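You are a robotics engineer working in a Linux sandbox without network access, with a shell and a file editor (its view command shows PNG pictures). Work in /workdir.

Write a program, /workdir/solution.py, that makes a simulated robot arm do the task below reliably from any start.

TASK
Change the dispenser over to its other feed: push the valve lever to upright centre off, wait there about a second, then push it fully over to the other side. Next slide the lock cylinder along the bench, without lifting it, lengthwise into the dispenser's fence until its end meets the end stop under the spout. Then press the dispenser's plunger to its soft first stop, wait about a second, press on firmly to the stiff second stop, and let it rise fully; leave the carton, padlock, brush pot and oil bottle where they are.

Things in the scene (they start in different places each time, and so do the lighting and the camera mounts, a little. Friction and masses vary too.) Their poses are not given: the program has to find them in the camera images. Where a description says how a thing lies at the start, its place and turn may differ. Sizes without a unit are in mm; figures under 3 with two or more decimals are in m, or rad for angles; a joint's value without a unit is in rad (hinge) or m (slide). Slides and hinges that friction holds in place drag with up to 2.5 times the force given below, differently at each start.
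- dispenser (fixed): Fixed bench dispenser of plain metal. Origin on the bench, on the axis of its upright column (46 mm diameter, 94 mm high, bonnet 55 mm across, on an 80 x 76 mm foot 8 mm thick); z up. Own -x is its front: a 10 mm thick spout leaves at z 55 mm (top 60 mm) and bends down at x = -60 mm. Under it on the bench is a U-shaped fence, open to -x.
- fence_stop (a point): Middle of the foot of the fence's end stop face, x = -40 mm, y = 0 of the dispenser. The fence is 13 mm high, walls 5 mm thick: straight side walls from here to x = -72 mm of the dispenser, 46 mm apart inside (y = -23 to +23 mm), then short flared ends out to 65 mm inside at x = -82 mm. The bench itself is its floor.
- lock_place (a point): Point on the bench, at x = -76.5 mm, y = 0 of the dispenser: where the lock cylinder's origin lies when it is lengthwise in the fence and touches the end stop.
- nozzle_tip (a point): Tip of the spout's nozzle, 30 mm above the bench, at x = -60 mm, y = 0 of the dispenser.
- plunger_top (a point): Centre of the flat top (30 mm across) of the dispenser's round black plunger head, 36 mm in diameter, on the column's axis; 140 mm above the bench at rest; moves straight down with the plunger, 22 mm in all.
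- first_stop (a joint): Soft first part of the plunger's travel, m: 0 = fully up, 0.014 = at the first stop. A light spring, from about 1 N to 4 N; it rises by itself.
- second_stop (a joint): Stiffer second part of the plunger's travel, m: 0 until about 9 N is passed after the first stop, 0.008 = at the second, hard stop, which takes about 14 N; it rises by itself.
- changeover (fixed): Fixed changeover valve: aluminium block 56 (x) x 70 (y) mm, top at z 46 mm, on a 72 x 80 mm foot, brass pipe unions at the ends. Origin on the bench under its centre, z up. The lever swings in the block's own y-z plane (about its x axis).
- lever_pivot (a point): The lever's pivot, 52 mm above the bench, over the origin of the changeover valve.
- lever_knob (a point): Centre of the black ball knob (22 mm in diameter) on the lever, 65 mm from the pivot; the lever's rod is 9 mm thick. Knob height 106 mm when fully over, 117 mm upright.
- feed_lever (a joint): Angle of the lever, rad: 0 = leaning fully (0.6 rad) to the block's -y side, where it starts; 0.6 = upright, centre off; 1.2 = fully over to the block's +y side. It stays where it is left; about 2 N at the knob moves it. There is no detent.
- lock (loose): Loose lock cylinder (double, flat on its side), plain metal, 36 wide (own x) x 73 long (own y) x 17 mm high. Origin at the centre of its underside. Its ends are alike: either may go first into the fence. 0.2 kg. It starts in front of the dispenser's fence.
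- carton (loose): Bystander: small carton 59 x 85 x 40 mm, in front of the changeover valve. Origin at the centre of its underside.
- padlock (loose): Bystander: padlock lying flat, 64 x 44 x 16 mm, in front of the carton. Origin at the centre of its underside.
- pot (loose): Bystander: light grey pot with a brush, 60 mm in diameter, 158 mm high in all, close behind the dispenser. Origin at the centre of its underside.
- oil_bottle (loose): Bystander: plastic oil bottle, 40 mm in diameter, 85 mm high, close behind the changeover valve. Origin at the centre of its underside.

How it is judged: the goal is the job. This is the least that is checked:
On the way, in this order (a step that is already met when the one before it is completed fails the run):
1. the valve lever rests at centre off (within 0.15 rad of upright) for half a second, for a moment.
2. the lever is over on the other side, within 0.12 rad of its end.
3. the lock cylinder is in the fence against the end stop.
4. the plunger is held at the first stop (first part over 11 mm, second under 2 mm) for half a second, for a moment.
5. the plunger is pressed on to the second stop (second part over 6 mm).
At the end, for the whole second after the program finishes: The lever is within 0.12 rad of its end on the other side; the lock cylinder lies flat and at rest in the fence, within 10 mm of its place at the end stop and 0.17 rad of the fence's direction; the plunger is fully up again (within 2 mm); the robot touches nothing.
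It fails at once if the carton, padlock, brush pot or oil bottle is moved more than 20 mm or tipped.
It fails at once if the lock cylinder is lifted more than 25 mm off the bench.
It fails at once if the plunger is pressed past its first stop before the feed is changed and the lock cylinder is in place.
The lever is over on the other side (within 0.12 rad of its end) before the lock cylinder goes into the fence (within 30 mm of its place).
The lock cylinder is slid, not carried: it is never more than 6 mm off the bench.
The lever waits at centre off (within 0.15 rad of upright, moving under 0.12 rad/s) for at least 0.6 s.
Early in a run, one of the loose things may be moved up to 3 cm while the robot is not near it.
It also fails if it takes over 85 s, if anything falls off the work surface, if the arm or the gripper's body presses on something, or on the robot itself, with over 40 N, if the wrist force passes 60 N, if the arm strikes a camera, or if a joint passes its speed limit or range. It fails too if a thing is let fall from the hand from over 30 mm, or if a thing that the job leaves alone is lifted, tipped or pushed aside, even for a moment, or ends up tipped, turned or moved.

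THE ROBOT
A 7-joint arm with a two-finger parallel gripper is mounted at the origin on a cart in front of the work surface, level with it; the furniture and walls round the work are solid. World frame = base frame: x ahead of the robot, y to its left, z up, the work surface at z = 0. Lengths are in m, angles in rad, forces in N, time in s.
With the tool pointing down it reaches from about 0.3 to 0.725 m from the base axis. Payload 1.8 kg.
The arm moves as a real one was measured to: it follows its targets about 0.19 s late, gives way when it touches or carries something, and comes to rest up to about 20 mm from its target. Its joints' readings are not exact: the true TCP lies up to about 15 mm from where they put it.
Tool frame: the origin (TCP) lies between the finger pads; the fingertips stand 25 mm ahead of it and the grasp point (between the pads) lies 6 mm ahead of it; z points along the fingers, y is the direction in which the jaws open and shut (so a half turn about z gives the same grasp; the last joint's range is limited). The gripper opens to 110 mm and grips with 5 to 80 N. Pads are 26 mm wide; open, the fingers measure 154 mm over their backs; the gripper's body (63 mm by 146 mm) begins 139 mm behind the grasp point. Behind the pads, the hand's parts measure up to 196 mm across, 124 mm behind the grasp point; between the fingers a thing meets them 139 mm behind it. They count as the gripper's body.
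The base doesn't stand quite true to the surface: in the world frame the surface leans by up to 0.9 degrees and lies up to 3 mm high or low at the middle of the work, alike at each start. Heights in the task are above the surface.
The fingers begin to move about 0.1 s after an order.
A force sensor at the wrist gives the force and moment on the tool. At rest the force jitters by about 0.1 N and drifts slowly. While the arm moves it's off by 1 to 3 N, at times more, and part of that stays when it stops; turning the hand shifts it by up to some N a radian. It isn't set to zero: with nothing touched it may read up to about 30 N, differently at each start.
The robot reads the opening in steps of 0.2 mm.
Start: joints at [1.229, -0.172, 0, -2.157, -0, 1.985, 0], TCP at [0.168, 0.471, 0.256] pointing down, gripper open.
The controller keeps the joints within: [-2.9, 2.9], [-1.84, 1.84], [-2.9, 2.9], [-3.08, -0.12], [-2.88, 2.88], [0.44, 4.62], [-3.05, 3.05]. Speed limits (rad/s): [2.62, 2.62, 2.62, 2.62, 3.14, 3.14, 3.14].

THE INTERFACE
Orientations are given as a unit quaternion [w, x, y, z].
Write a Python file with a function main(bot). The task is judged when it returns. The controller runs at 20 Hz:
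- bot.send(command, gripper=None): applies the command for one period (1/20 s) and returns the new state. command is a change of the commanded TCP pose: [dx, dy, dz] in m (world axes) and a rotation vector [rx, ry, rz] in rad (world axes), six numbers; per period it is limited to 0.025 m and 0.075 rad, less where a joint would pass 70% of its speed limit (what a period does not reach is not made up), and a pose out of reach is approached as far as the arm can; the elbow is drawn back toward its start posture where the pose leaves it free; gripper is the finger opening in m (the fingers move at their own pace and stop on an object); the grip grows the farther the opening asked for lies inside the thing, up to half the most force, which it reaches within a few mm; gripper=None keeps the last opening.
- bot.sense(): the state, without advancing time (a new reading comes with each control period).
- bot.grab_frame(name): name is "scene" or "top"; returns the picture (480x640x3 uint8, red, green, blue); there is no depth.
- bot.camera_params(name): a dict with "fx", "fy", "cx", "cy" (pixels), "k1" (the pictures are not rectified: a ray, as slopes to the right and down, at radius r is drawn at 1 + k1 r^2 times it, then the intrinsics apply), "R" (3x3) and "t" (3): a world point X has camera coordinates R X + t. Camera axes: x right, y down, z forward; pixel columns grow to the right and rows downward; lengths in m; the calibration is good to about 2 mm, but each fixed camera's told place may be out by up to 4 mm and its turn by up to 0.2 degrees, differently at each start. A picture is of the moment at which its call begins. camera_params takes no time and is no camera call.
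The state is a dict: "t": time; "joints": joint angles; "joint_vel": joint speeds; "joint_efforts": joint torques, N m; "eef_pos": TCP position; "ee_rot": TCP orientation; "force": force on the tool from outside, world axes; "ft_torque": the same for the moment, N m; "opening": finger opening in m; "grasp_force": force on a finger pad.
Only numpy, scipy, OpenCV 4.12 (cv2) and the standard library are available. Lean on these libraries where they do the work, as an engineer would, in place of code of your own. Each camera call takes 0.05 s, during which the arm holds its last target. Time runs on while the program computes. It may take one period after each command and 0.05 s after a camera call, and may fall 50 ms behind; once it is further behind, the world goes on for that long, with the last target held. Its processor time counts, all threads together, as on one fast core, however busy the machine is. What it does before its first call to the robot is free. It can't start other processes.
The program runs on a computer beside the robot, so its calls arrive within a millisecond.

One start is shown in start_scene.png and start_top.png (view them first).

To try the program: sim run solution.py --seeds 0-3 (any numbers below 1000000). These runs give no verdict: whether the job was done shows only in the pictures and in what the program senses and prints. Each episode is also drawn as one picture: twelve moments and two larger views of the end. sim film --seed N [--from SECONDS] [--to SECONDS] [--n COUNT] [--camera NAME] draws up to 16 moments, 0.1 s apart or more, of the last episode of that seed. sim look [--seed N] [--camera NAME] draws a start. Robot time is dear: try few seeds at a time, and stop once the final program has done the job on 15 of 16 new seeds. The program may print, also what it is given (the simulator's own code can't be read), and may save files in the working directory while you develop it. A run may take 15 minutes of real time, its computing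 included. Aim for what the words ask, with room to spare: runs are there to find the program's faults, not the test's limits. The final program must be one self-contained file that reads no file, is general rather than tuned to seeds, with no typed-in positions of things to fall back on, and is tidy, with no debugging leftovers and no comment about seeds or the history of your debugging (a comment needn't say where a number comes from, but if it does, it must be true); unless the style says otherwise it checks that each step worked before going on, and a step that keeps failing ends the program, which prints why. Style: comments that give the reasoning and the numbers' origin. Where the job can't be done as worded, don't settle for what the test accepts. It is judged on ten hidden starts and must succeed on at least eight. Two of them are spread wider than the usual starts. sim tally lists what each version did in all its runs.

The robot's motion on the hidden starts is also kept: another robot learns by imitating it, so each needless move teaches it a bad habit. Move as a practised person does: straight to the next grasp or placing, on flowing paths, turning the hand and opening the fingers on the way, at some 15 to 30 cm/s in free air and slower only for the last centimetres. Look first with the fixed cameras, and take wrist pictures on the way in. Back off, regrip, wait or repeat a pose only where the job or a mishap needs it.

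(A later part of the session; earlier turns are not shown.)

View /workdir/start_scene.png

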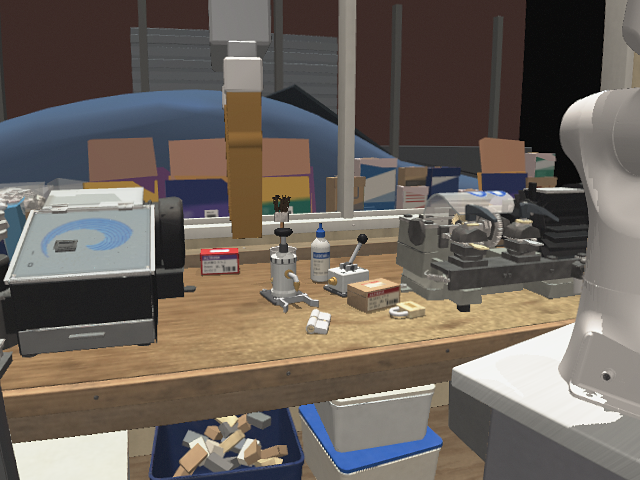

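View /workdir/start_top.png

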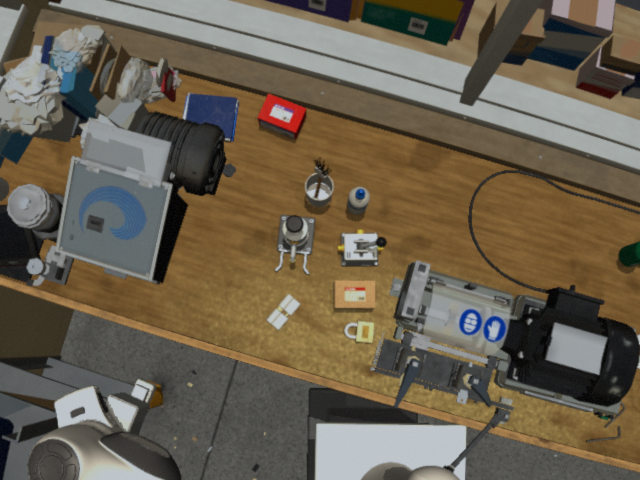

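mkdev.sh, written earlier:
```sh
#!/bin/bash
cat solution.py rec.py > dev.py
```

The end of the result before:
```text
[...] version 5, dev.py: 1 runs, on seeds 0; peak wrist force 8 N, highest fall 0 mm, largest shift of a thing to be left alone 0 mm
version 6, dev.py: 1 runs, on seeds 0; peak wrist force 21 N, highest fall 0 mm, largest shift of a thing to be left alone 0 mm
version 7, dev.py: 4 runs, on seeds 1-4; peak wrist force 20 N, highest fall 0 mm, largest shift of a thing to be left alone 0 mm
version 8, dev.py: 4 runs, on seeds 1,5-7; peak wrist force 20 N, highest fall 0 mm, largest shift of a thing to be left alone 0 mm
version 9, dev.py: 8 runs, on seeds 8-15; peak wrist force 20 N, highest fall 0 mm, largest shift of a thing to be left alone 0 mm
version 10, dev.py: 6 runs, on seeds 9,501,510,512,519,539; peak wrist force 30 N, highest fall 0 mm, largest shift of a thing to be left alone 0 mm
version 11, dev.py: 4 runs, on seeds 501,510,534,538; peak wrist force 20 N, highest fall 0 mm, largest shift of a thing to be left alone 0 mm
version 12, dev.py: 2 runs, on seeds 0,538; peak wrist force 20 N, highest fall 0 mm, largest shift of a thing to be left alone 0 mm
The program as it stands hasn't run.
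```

```bash
cd /workdir && cat -n solution.py | sed -n 1000,1200p; cat ends.py
```

View /workdir/z.png

View /workdir/pics/film_48_538.png

```text
  1000	# ---------------------------------------------------------------- the plunger
  1001	
  1002	FIRST_STOP = 14 * MM
  1003	PRESS_SAG = 2 * MM  # pressing, the hand reads about this much lower than the plunger's top
  1004	FIRST_LOAD = 6.5    # N, midway between the soft spring's 4 N and the 9 N that start the stiff one
  1005	SECOND_LOAD = 20.0  # N, firmly over the 14 N of the second stop
  1006	
  1007	
  1008	def press(arm, load, top_speed, dwell):
  1009	    """Press down until the plunger stands still under `load`, and keep that up for `dwell` seconds."""
  1010	    end, arrived = arm.state["t"] + 4, False
  1011	    while arm.state["t"] < end and arm.pose()[2] > PLUNGER_TOP - 35 * MM:
  1012	        speed = np.clip((2 if arrived else 5) * MM * (load - arm.force[2]), -top_speed, top_speed)
  1013	        arm.step(arm.target + np.r_[DOWN * speed * PERIOD, 0, 0], servo=not arrived, free=DOWN)
  1014	        if not arrived and arm.blocked(DOWN, 0.85 * load):
  1015	            end, arrived = arm.state["t"] + dwell, True
  1016	    return arrived
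  1017	
  1018	
  1019	def dispense(arm, bench):
  1020	    """From the seated lock, press the plunger through both stops and let it rise."""
  1021	    top = np.r_[bench.dispenser[:2], PLUNGER_TOP, arm.target[3], 0]
  1022	
  1023	    def depth():
  1024	        """The plunger's travel as seen; if it is hidden, as the hand's height has it."""
  1025	        seen = bench.plunger_depth()
  1026	        return PLUNGER_TOP - PRESS_SAG - arm.pose()[2] if seen is None else seen
  1027	
  1028	    # Rise a little backward, away from the spout and the flares, and shut the jaws once clear of the lock.
  1029	    backward = np.r_[place((0, 0, bench.dispenser[2]), [-8 * MM, 0, 0])[0], 0, 0]
  1030	    via = [raised(arm.target + backward, 50 * MM), raised(arm.target, TRANSIT + 5 * MM), raised(top, TRANSIT + 12 * MM)]
  1031	    for _ in range(TRIES):
  1032	        worked = arm.follow([*via, raised(top, PLUNGER_TOP + 3 * MM)], 0.24, 16 * MM, 14 * MM, 0.04,
  1033	                            opening=lambda pose: NOTCH if pose[2] > 40 * MM else None,
  1034	                            looks=arm.tracker.looks(bench.plunger_view))
  1035	        if worked:
  1036	            arm.tare()
  1037	            worked = press(arm, FIRST_LOAD, 0.035, dwell=0.9) and abs(depth() - FIRST_STOP) < 3.5 * MM
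  1038	        if worked:
  1039	            first_height = arm.pose()[2]
  1040	            worked = press(arm, SECOND_LOAD, 0.05, dwell=0.2) and first_height - arm.pose()[2] > 6.5 * MM
  1041	        arm.ease(DOWN, 12 * MM)
  1042	        # The springs push the hand up, which the integrator must not take for an error.
  1043	        arm.follow([raised(arm.target, PLUNGER_TOP + 40 * MM)], 0.12, settle=0.2, stop=lambda: False,
  1044	                   step=lambda pose, opening: arm.step(pose, opening, free=DOWN))
  1045	        if worked:
  1046	            if depth() > 3 * MM:
  1047	                raise StepFailed("the plunger didn't rise again")
  1048	            return
  1049	        via = [raised(top, TRANSIT + 12 * MM)]
  1050	    raise StepFailed("the plunger could not be pressed to its first and then its second stop")
  1051	
  1052	
  1053	def main(bot):
  1054	    try:
  1055	        bench = Bench(bot)
  1056	        arm = Arm(bot, bench.top)
  1057	        change_feed(arm, bench)
  1058	        seat_lock(arm, bench)
  1059	        dispense(arm, bench)
  1060	    except StepFailed as failure:
  1061	        print(f"Stopped: {failure}.")
from u import *; import sys,re
txt=open(sys.argv[1]).read(); O=[]
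for sd,fn in zip(re.findall(r'seed (\d+): ran',txt),re.findall(r'FILE (\S+)',txt)):
    cams,log,pics,b=pickle.load(open(fn,'rb')); sc=[p[2] for p in pics if p[0]=='scene']
    c=proj(cams['scene'],np.r_[(b['dispenser'][:2]*.3+b['valve'][:2]*.7)-[.04,0],.04]).astype(int)
    cr=lambda im:cv2.resize(im[c[1]-75:c[1]+65,c[0]-105:c[0]+105],None,fx=2.2,fy=2.2,interpolation=cv2.INTER_CUBIC)
    o=np.hstack([cr(sc[0]),cr(sc[-1])]); cv2.putText(o,sd,(5,25),0,.9,(255,0,0),2); O.append(o)
if len(O)%2: O.append(O[0]*0)
save('z.png',np.vstack([np.hstack(O[k:k+2]) for k in range(0,len(O),2)]))
```

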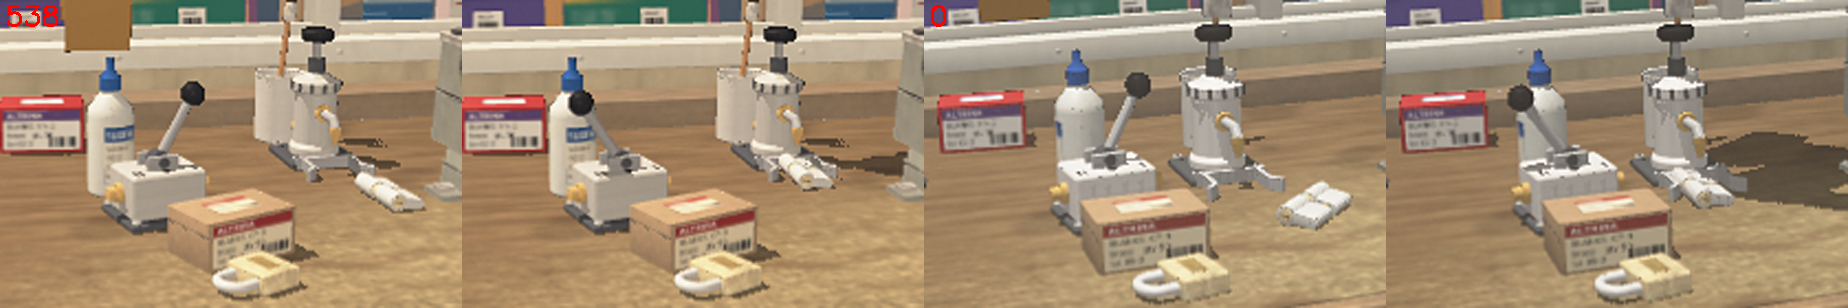

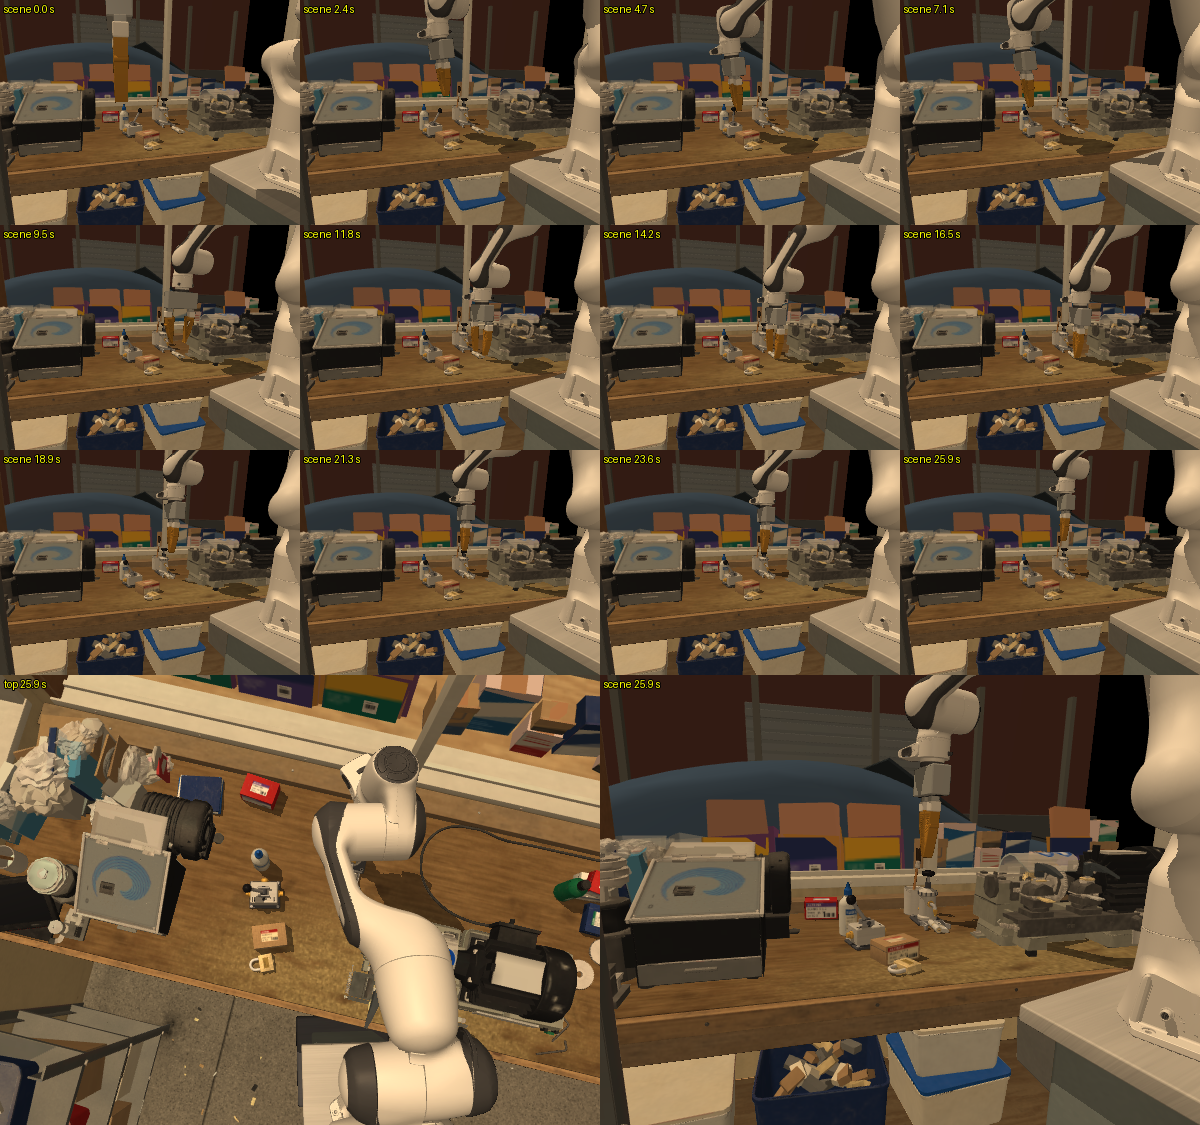

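```bash
cd /workdir && ./mkdev.sh && cat dev.py > inj.py && cat >> inj.py <<'E'

_rf=Bench.refind_lock; _n=[0]
def _inj(self,*a):
    _n[0]+=1
    if _n[0]==1:
        self.lock=self.lock+[-0.018,0.022,0.1]; OUT.append('INJECT late'); return True
    return _rf(self,*a)
Bench.refind_lock=_inj
E
sim run inj.py --seeds 2,5 | tee o4.txt; python3 ends.py o4.txt
```

View /workdir/z.png

```text
seed 2: ran (20.3 s, 0.1 s of it while the program computed)
  peaks (forces smoothed over 0.04 s; joint_speed as a share of its limit): {'wrist_N': 20.3, 'joint_speed': 0.33}
  printed:
    2.9:reach_lever=None err[ -2.595   3.917  -4.035   4.141  13.296 -27.842] lock[0.42  0.128 0.08 ] | 3.4:lever_angle=-0.47 | 3.5:lever_angle=-0.42 | 3.6:lever_angle=-0.36 | 3.7:lever_angle=-0.29 | 3.8:lever_angle=-0.22 | 3.9:lever_angle=-0.16 | 4.3:lever_angle=-0.04 | 6.3:lever_angle=0.62 | INJECT late | 8.2:refind_lock=True [0.42  0.128 0.075] | 10.2:touch_bench=True z-1.3 | 10.6:close_on_lock=True 31.7 | 12.4:slide_lock=-0.001 [-99.691  -0.513] | 16.8:press=True z-15.1 F6.4 | 16.8:plunger_depth=0.014 | 17.8:press=True z-24.2 F19.0 | 18.9:plunger_depth=0.0
    FILE runs/22795263.pkl
seed 5: ran (21.77 s, 0.07 s of it while the program computed)
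  peaks (forces smoothed over 0.04 s; joint_speed as a share of its limit): {'wrist_N': 19.33, 'joint_speed': 0.27}
  printed:
    3.7:reach_lever=None err[ -2.921   4.357  -9.78   10.832   8.547 -24.42 ] lock[0.433 0.278 0.687] | 4.3:lever_angle=-0.46 | 4.4:lever_angle=-0.4 | 4.5:lever_angle=-0.31 | 4.6:lever_angle=-0.23 | 4.7:lever_angle=-0.15 | 5.1:lever_angle=-0.02 | 7.1:lever_angle=0.61 | INJECT late | 8.7:refind_lock=True [0.433 0.278 0.716] | 10.9:touch_bench=True z-2.7 | 11.2:close_on_lock=True 31.9 | 13.6:slide_lock=-0.003 [-97.333   0.922] | 18.2:press=True z-16.8 F6.1 | 18.2:plunger_depth=0.014 | 19.2:press=True z-26.1 F18.8 | 20.4:plunger_depth=0.0
    FILE runs/22764045.pkl
seed 2 drawn, picture: /workdir/pics/film_50_2.png
seed 5 drawn, picture: /workdir/pics/film_50_5.png
2 run
```

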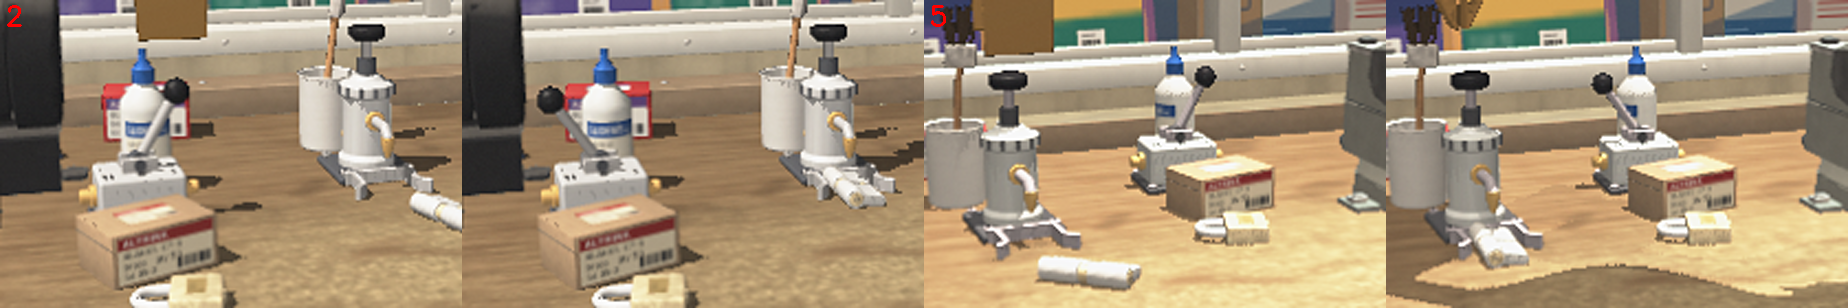

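```bash
cd /workdir && python3 -m pyflakes solution.py 2>&1 | head; python3 - <<'E'
import re
s=open('solution.py').read()
for n in set(re.findall(r'^(?:def |class )?([A-Za-z_]+)\b(?:\(| =|:)',s,re.M))|set(re.findall(r'def (\w+)',s)):
    if len(re.findall(r'\b'+n+r'\b',s))<2: print('unused',n)
print([ (i+1,len(l)) for i,l in enumerate(s.splitlines()) if len(l)>115])
print(re.findall(r'(?i)seed|debug|todo',s))
E
sim run solution.py --seeds 100-103 | tee f1.txt
```

```text
unused main
[(420, 117), (965, 118), (1030, 120)]
[]
seed 100: ran (20.37 s, 0.32 s of it while the program computed)
  peaks (forces smoothed over 0.04 s; joint_speed as a share of its limit): {'wrist_N': 20.08, 'joint_speed': 0.41}
seed 101: ran (20.97 s, 0.07 s of it while the program computed)
  peaks (forces smoothed over 0.04 s; joint_speed as a share of its limit): {'wrist_N': 19.76, 'joint_speed': 0.29}
seed 102: ran (20.22 s, 0.47 s of it while the program computed)
  peaks (forces smoothed over 0.04 s; joint_speed as a share of its limit): {'wrist_N': 20.39, 'joint_speed': 0.37}
seed 103: ran (21.1 s, 0.2 s of it while the program computed)
  peaks (forces smoothed over 0.04 s; joint_speed as a share of its limit): {'wrist_N': 19.72, 'joint_speed': 0.27}
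seed 100 drawn, picture: /workdir/pics/film_54_100.png
seed 101 drawn, picture: /workdir/pics/film_54_101.png
seed 102 drawn, picture: /workdir/pics/film_54_102.png
seed 103 drawn, picture: /workdir/pics/film_54_103.png
4 run
```

```bash
cd /workdir && sim film --seed 100 --from 4.0 --to 5.8 --n 4 --camera scene; python3 -c "
import cv2,glob,os
f=max(glob.glob('pics/*.png'),key=os.path.getmtime);print(f,cv2.imread(f).shape)"; sim film --seed 100 --from 20.3 --to 20.4 --n 1 --camera scene;  python3 -c "
import cv2,glob,os
f=max(glob.glob('pics/*.png'),key=os.path.getmtime);print(f,cv2.imread(f).shape)"
```

```text
picture: /workdir/pics/part_2_100.png
pics/part_2_100.png (900, 1200, 3)
picture: /workdir/pics/part_3_100.png
pics/part_3_100.png (450, 1200, 3)
```

```bash
cd /workdir && cat > sheet.py <<'E'
import sys,re,subprocess,cv2,numpy as np
txt=open(sys.argv[1]).read(); rows=[]
def film(sd,a,b,n):
    o=subprocess.run(f'sim film --seed {sd} --from {a:.2f} --to {b:.2f} --n {n} --camera scene',shell=True,capture_output=True,text=True).stdout
    im=cv2.imread(re.search(r'picture: (\S+)',o).group(1))
    return [im[450*(i//2):450*(i//2+1),600*(i%2):600*(i%2+1)] for i in range(n)]
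for sd,T in re.findall(r'seed (\d+): ran \(([\d.]+) s',txt):
    T=float(T); fr=film(sd,4.5,5.3,2)+film(sd,T-3.9,T-2.55,2)+film(sd,T-.05,T,1)
    c=[cv2.resize(f[170:320,205:385],None,fx=2.1,fy=2.1,interpolation=cv2.INTER_CUBIC) for f in fr]
    r=np.hstack(c); r=np.clip(255*(r/255.)**.7,0,255).astype(np.uint8); cv2.putText(r,sd,(5,25),0,.9,(0,0,255),2); rows.append(r)
cv2.imwrite('z.png',np.vstack(rows))
E
python3 sheet.py f1.txt
```

View /workdir/z.png

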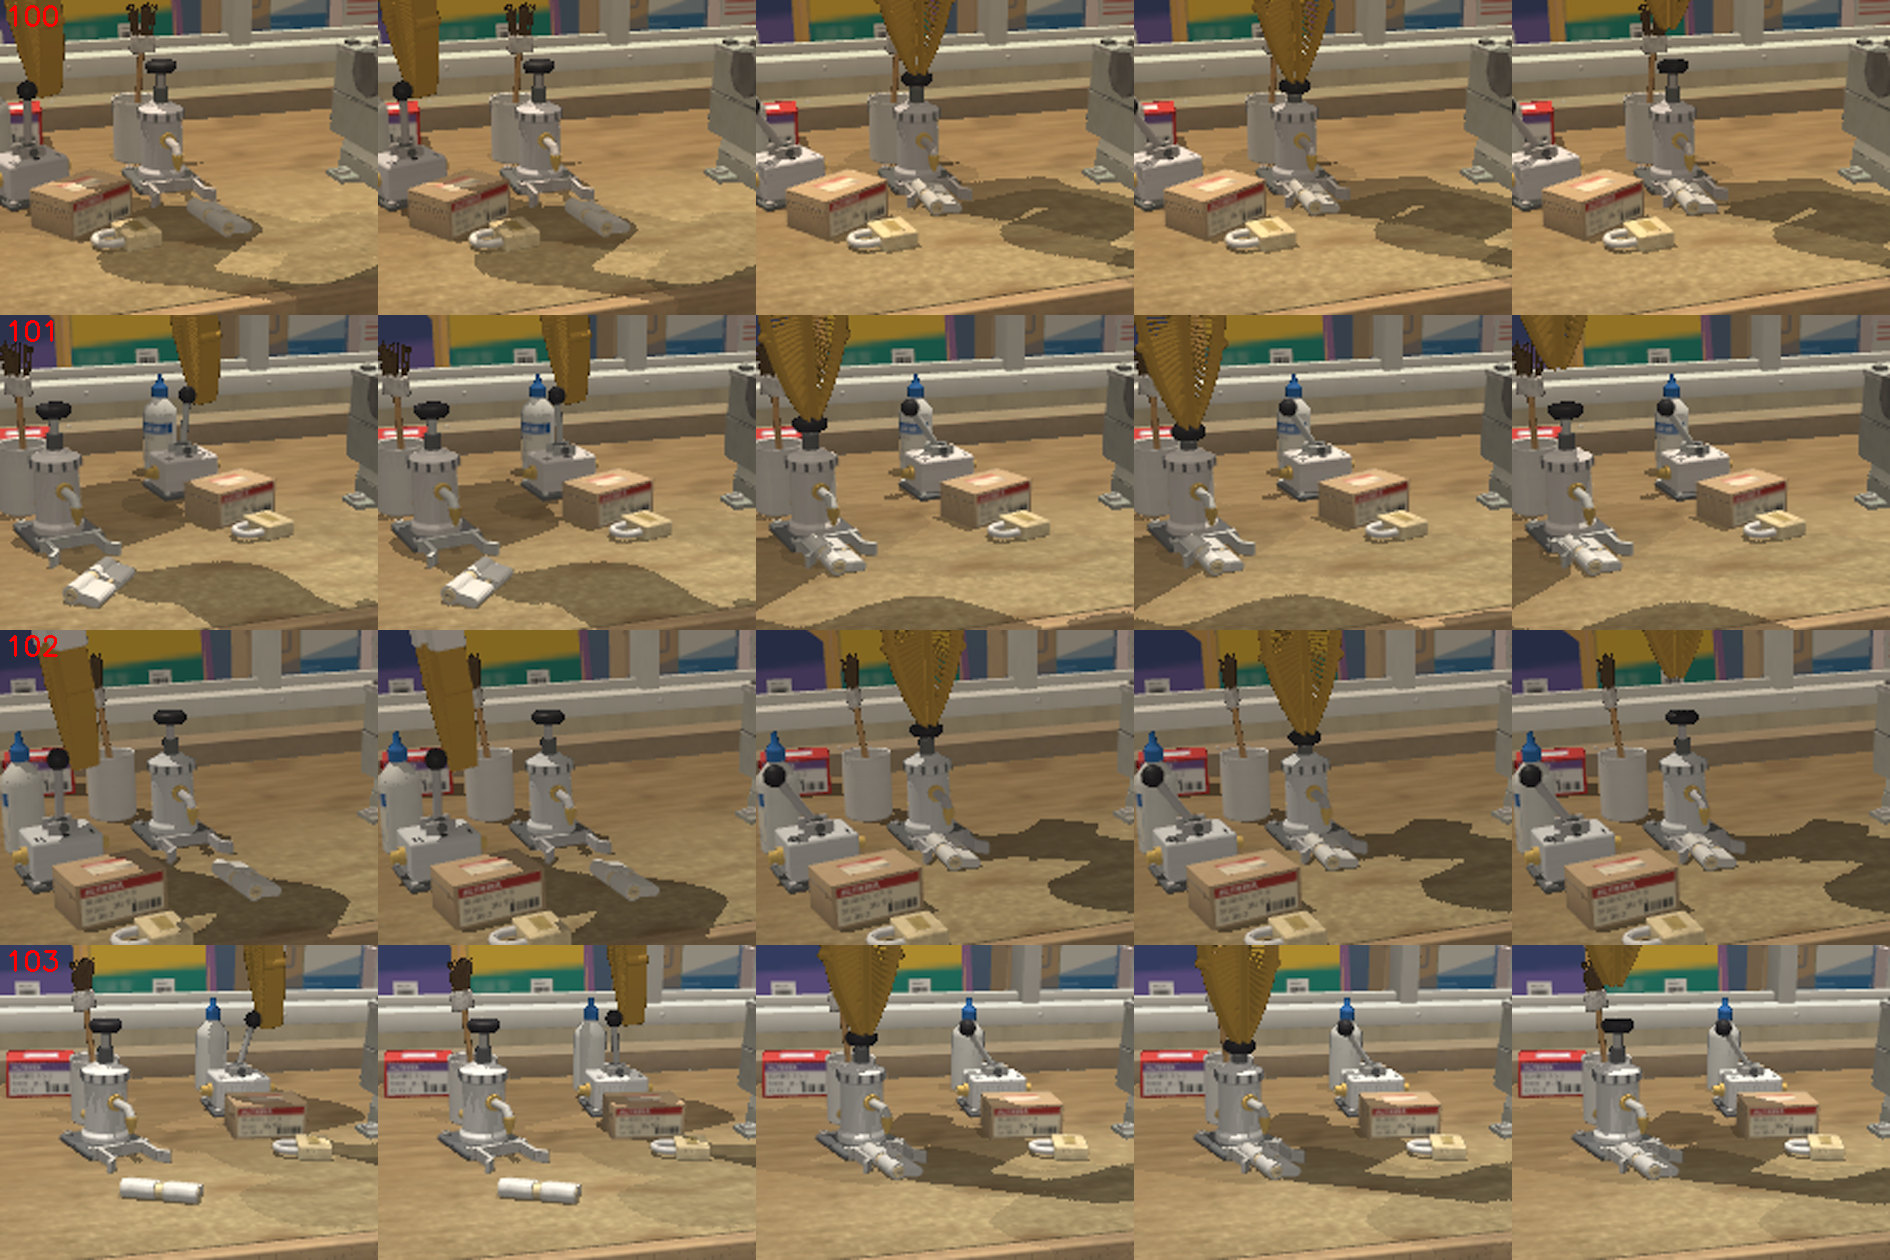

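```bash
cd /workdir && sed -i 's/205:385/190:385/; s/fx=2.1,fy=2.1/fx=2,fy=2/' sheet.py && sim run solution.py --seeds 104-107 | tee f2.txt | grep -v drawn; python3 sheet.py f2.txt
```

View /workdir/z.png

```text
seed 104: ran (20.32 s, 0.23 s of it while the program computed)
  peaks (forces smoothed over 0.04 s; joint_speed as a share of its limit): {'wrist_N': 20.5, 'joint_speed': 0.31}
seed 105: ran (21.72 s, 0.17 s of it while the program computed)
  peaks (forces smoothed over 0.04 s; joint_speed as a share of its limit): {'wrist_N': 19.29, 'joint_speed': 0.37}
seed 106: ran (21.05 s, 0.05 s of it while the program computed)
  peaks (forces smoothed over 0.04 s; joint_speed as a share of its limit): {'wrist_N': 20.0, 'joint_speed': 0.26}
seed 107: ran (21.81 s, 0.26 s of it while the program computed)
  peaks (forces smoothed over 0.04 s; joint_speed as a share of its limit): {'wrist_N': 20.0, 'joint_speed': 0.34}
4 run
```

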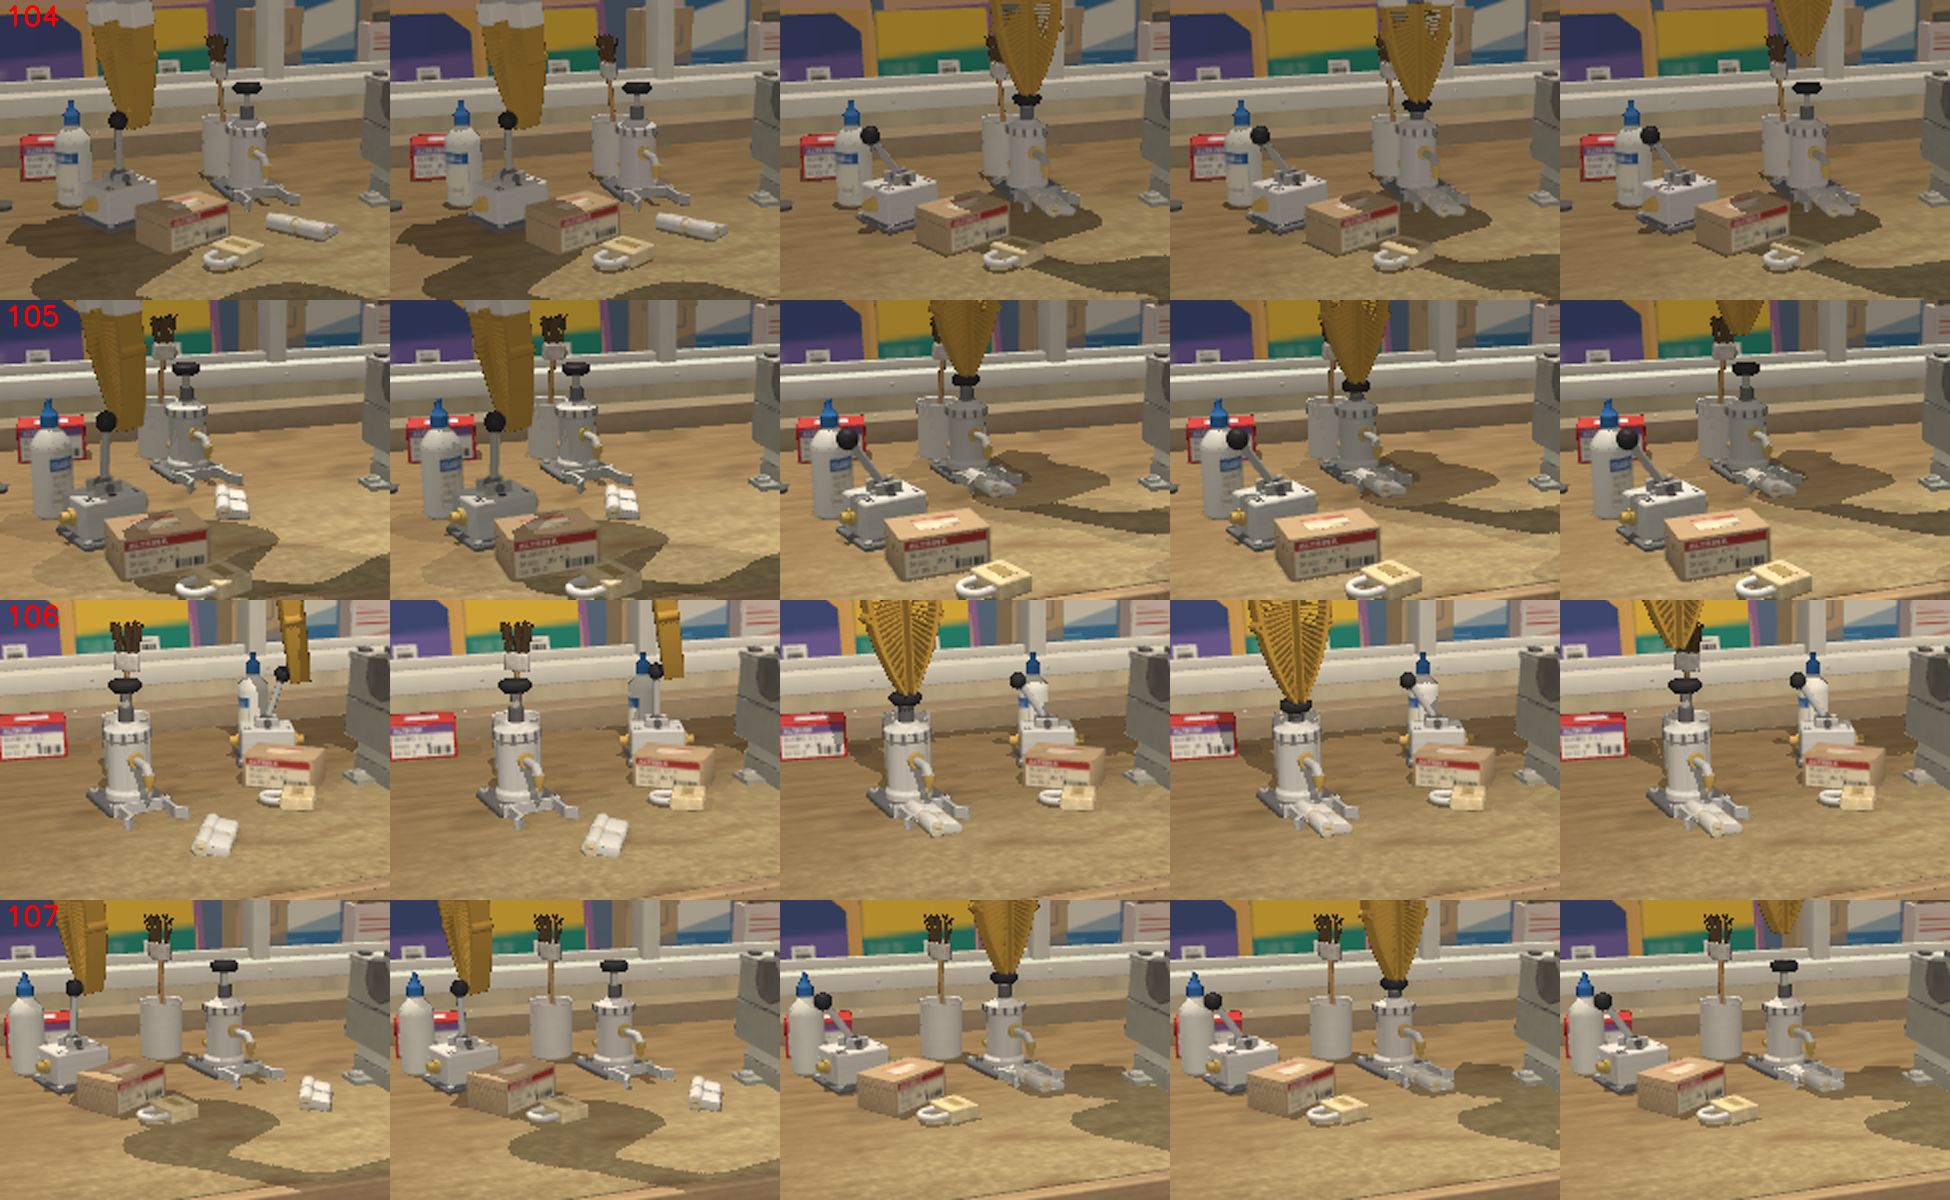

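```bash
cd /workdir && sim run solution.py --seeds 108-111 | tee f3.txt | grep -v drawn; python3 sheet.py f3.txt
```

View /workdir/z.png

```text
seed 108: ran (21.39 s, 0.59 s of it while the program computed)
  peaks (forces smoothed over 0.04 s; joint_speed as a share of its limit): {'wrist_N': 20.32, 'joint_speed': 0.38}
seed 109: ran (21.43 s, 0.68 s of it while the program computed)
  peaks (forces smoothed over 0.04 s; joint_speed as a share of its limit): {'wrist_N': 19.32, 'joint_speed': 0.25}
seed 110: ran (21.32 s, 0.17 s of it while the program computed)
  peaks (forces smoothed over 0.04 s; joint_speed as a share of its limit): {'wrist_N': 19.49, 'joint_speed': 0.41}
seed 111: ran (20.93 s, 0.68 s of it while the program computed)
  peaks (forces smoothed over 0.04 s; joint_speed as a share of its limit): {'wrist_N': 19.8, 'joint_speed': 0.39}
4 run
```

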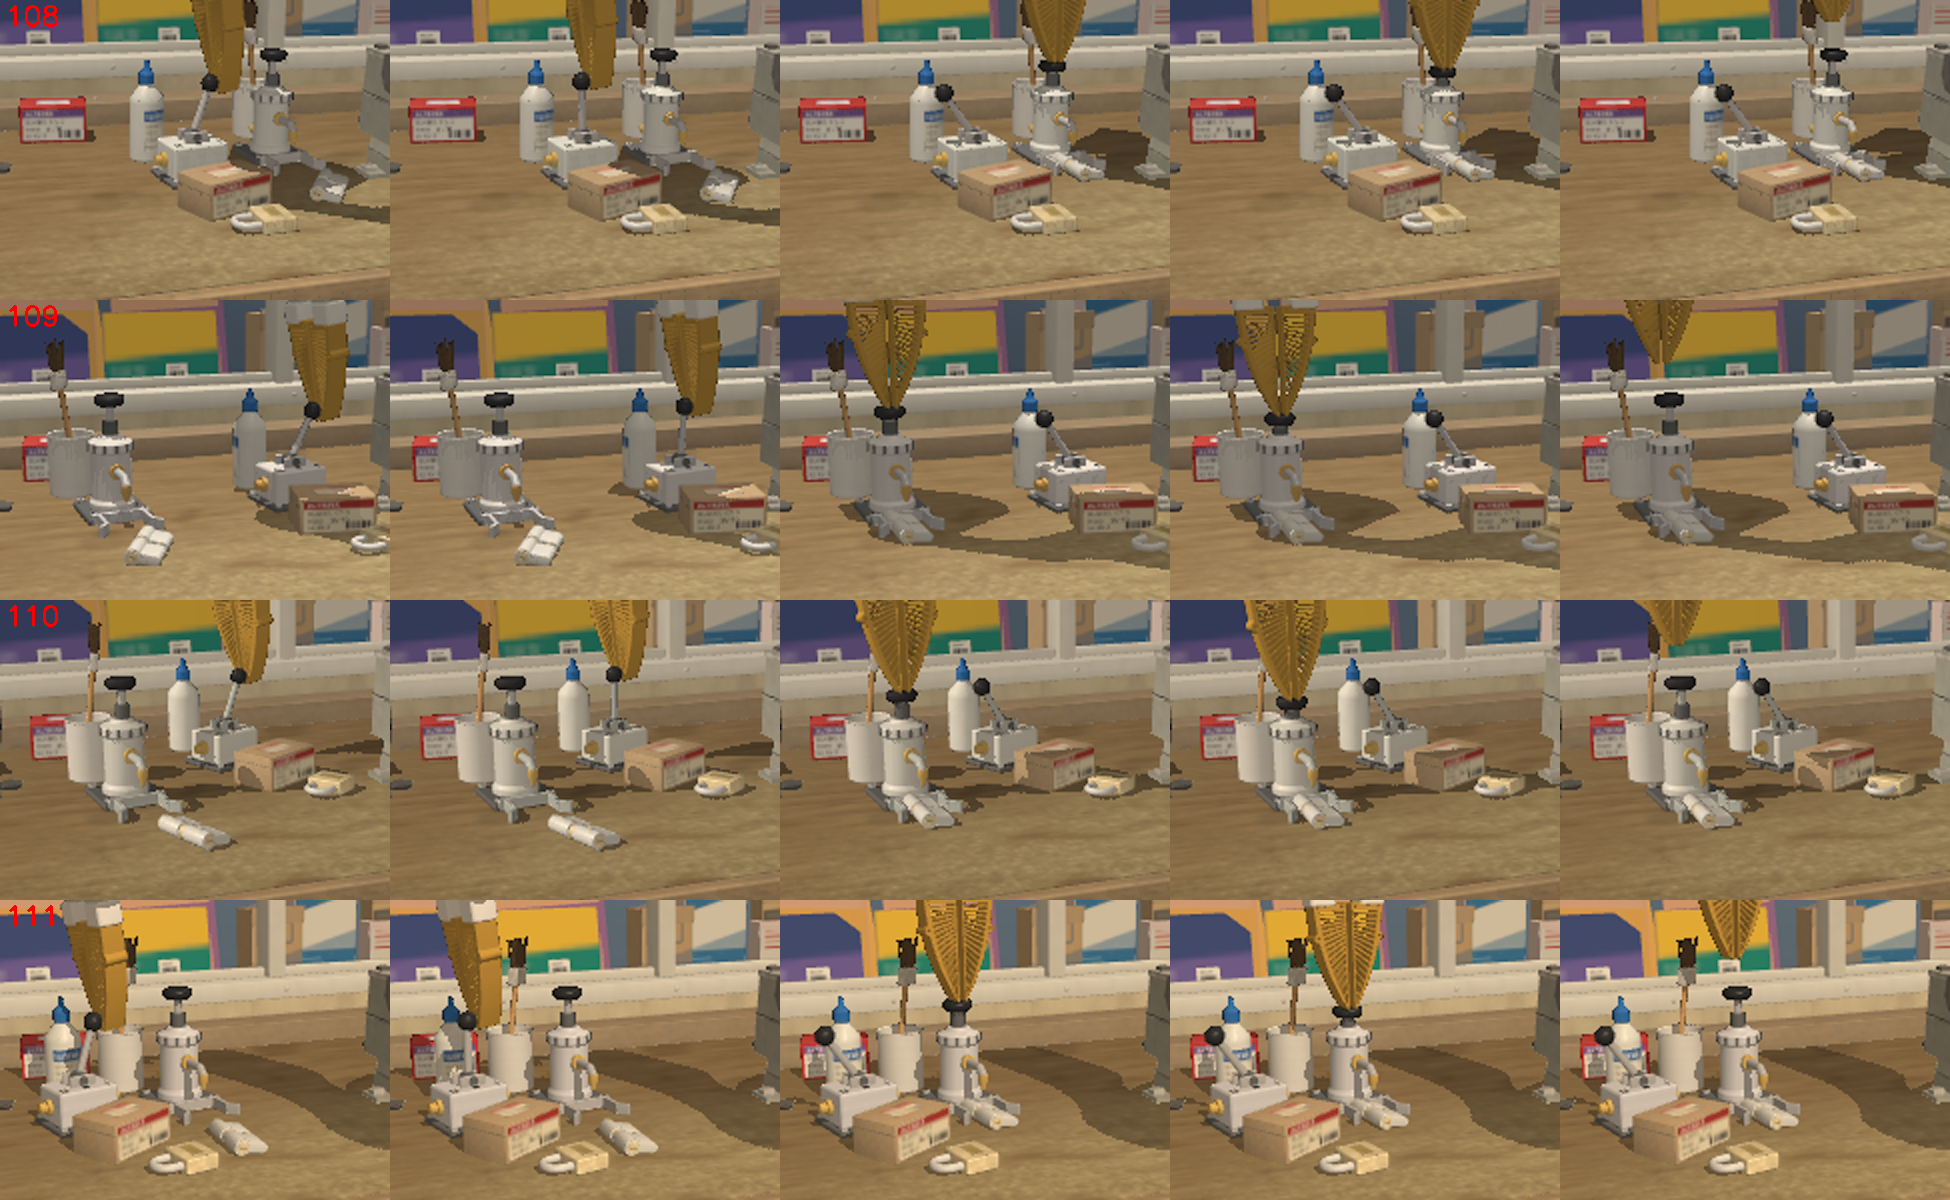

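```bash
cd /workdir && sim run solution.py --seeds 112-115 | tee f4.txt | grep -v drawn; python3 sheet.py f4.txt; sim tally | tail -3
```

View /workdir/z.png

```text
seed 112: ran (20.02 s, 0.23 s of it while the program computed)
  peaks (forces smoothed over 0.04 s; joint_speed as a share of its limit): {'wrist_N': 20.56, 'joint_speed': 0.4}
seed 113: ran (20.25 s)
  peaks (forces smoothed over 0.04 s; joint_speed as a share of its limit): {'wrist_N': 19.03, 'joint_speed': 0.39}
seed 114: ran (20.9 s, 0.25 s of it while the program computed)
  peaks (forces smoothed over 0.04 s; joint_speed as a share of its limit): {'wrist_N': 19.44, 'joint_speed': 0.43}
seed 115: ran (21.84 s, 0.14 s of it while the program computed)
  peaks (forces smoothed over 0.04 s; joint_speed as a share of its limit): {'wrist_N': 19.67, 'joint_speed': 0.44}
4 run
version 12, dev.py: 2 runs, on seeds 0,538; peak wrist force 20 N, highest fall 0 mm, largest shift of a thing to be left alone 0 mm
version 13, inj.py: 2 runs, on seeds 2,5; peak wrist force 20 N, highest fall 0 mm, largest shift of a thing to be left alone 0 mm
version 14, solution.py as it stands: 16 runs, on seeds 100-115; peak wrist force 21 N, highest fall 0 mm, largest shift of a thing to be left alone 0 mm
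```

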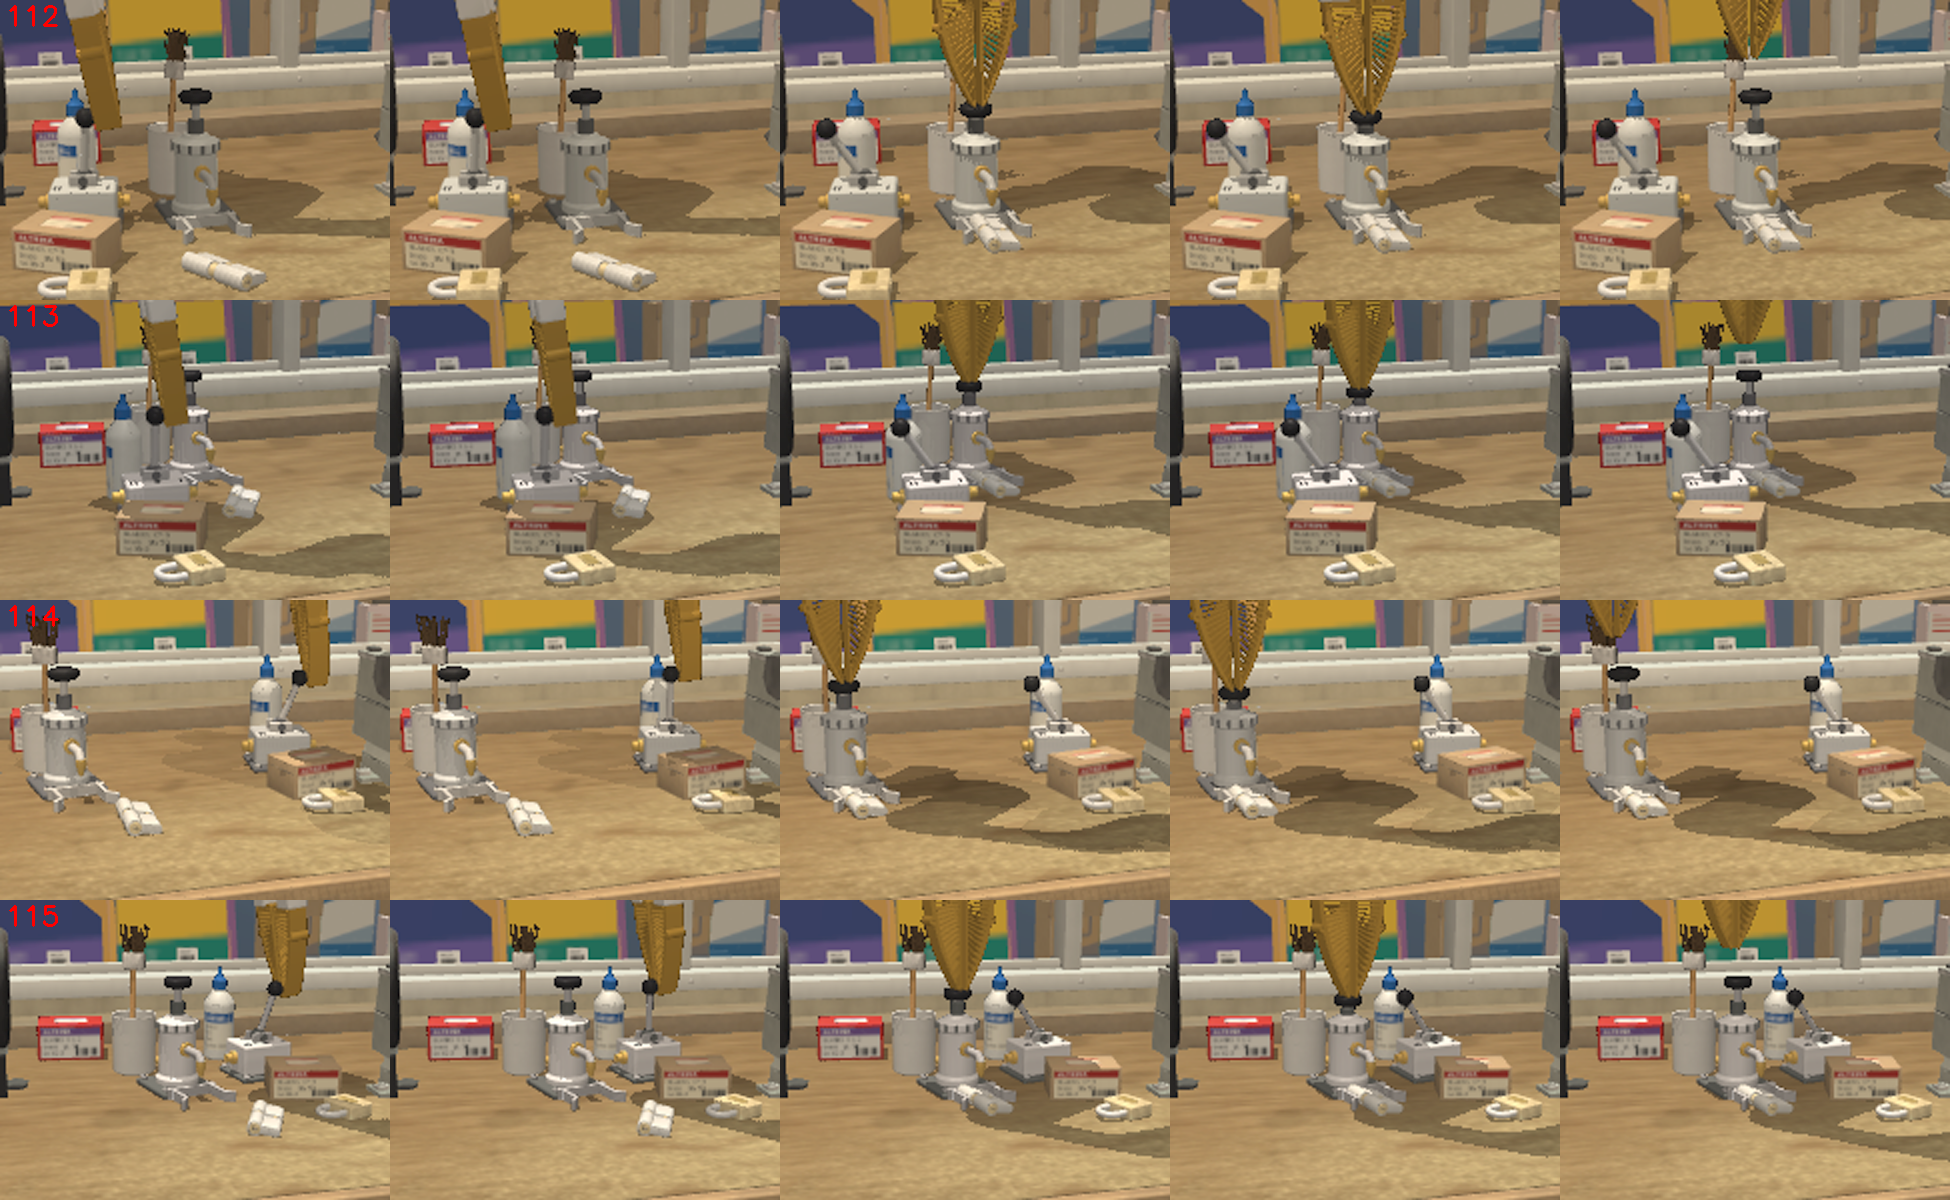

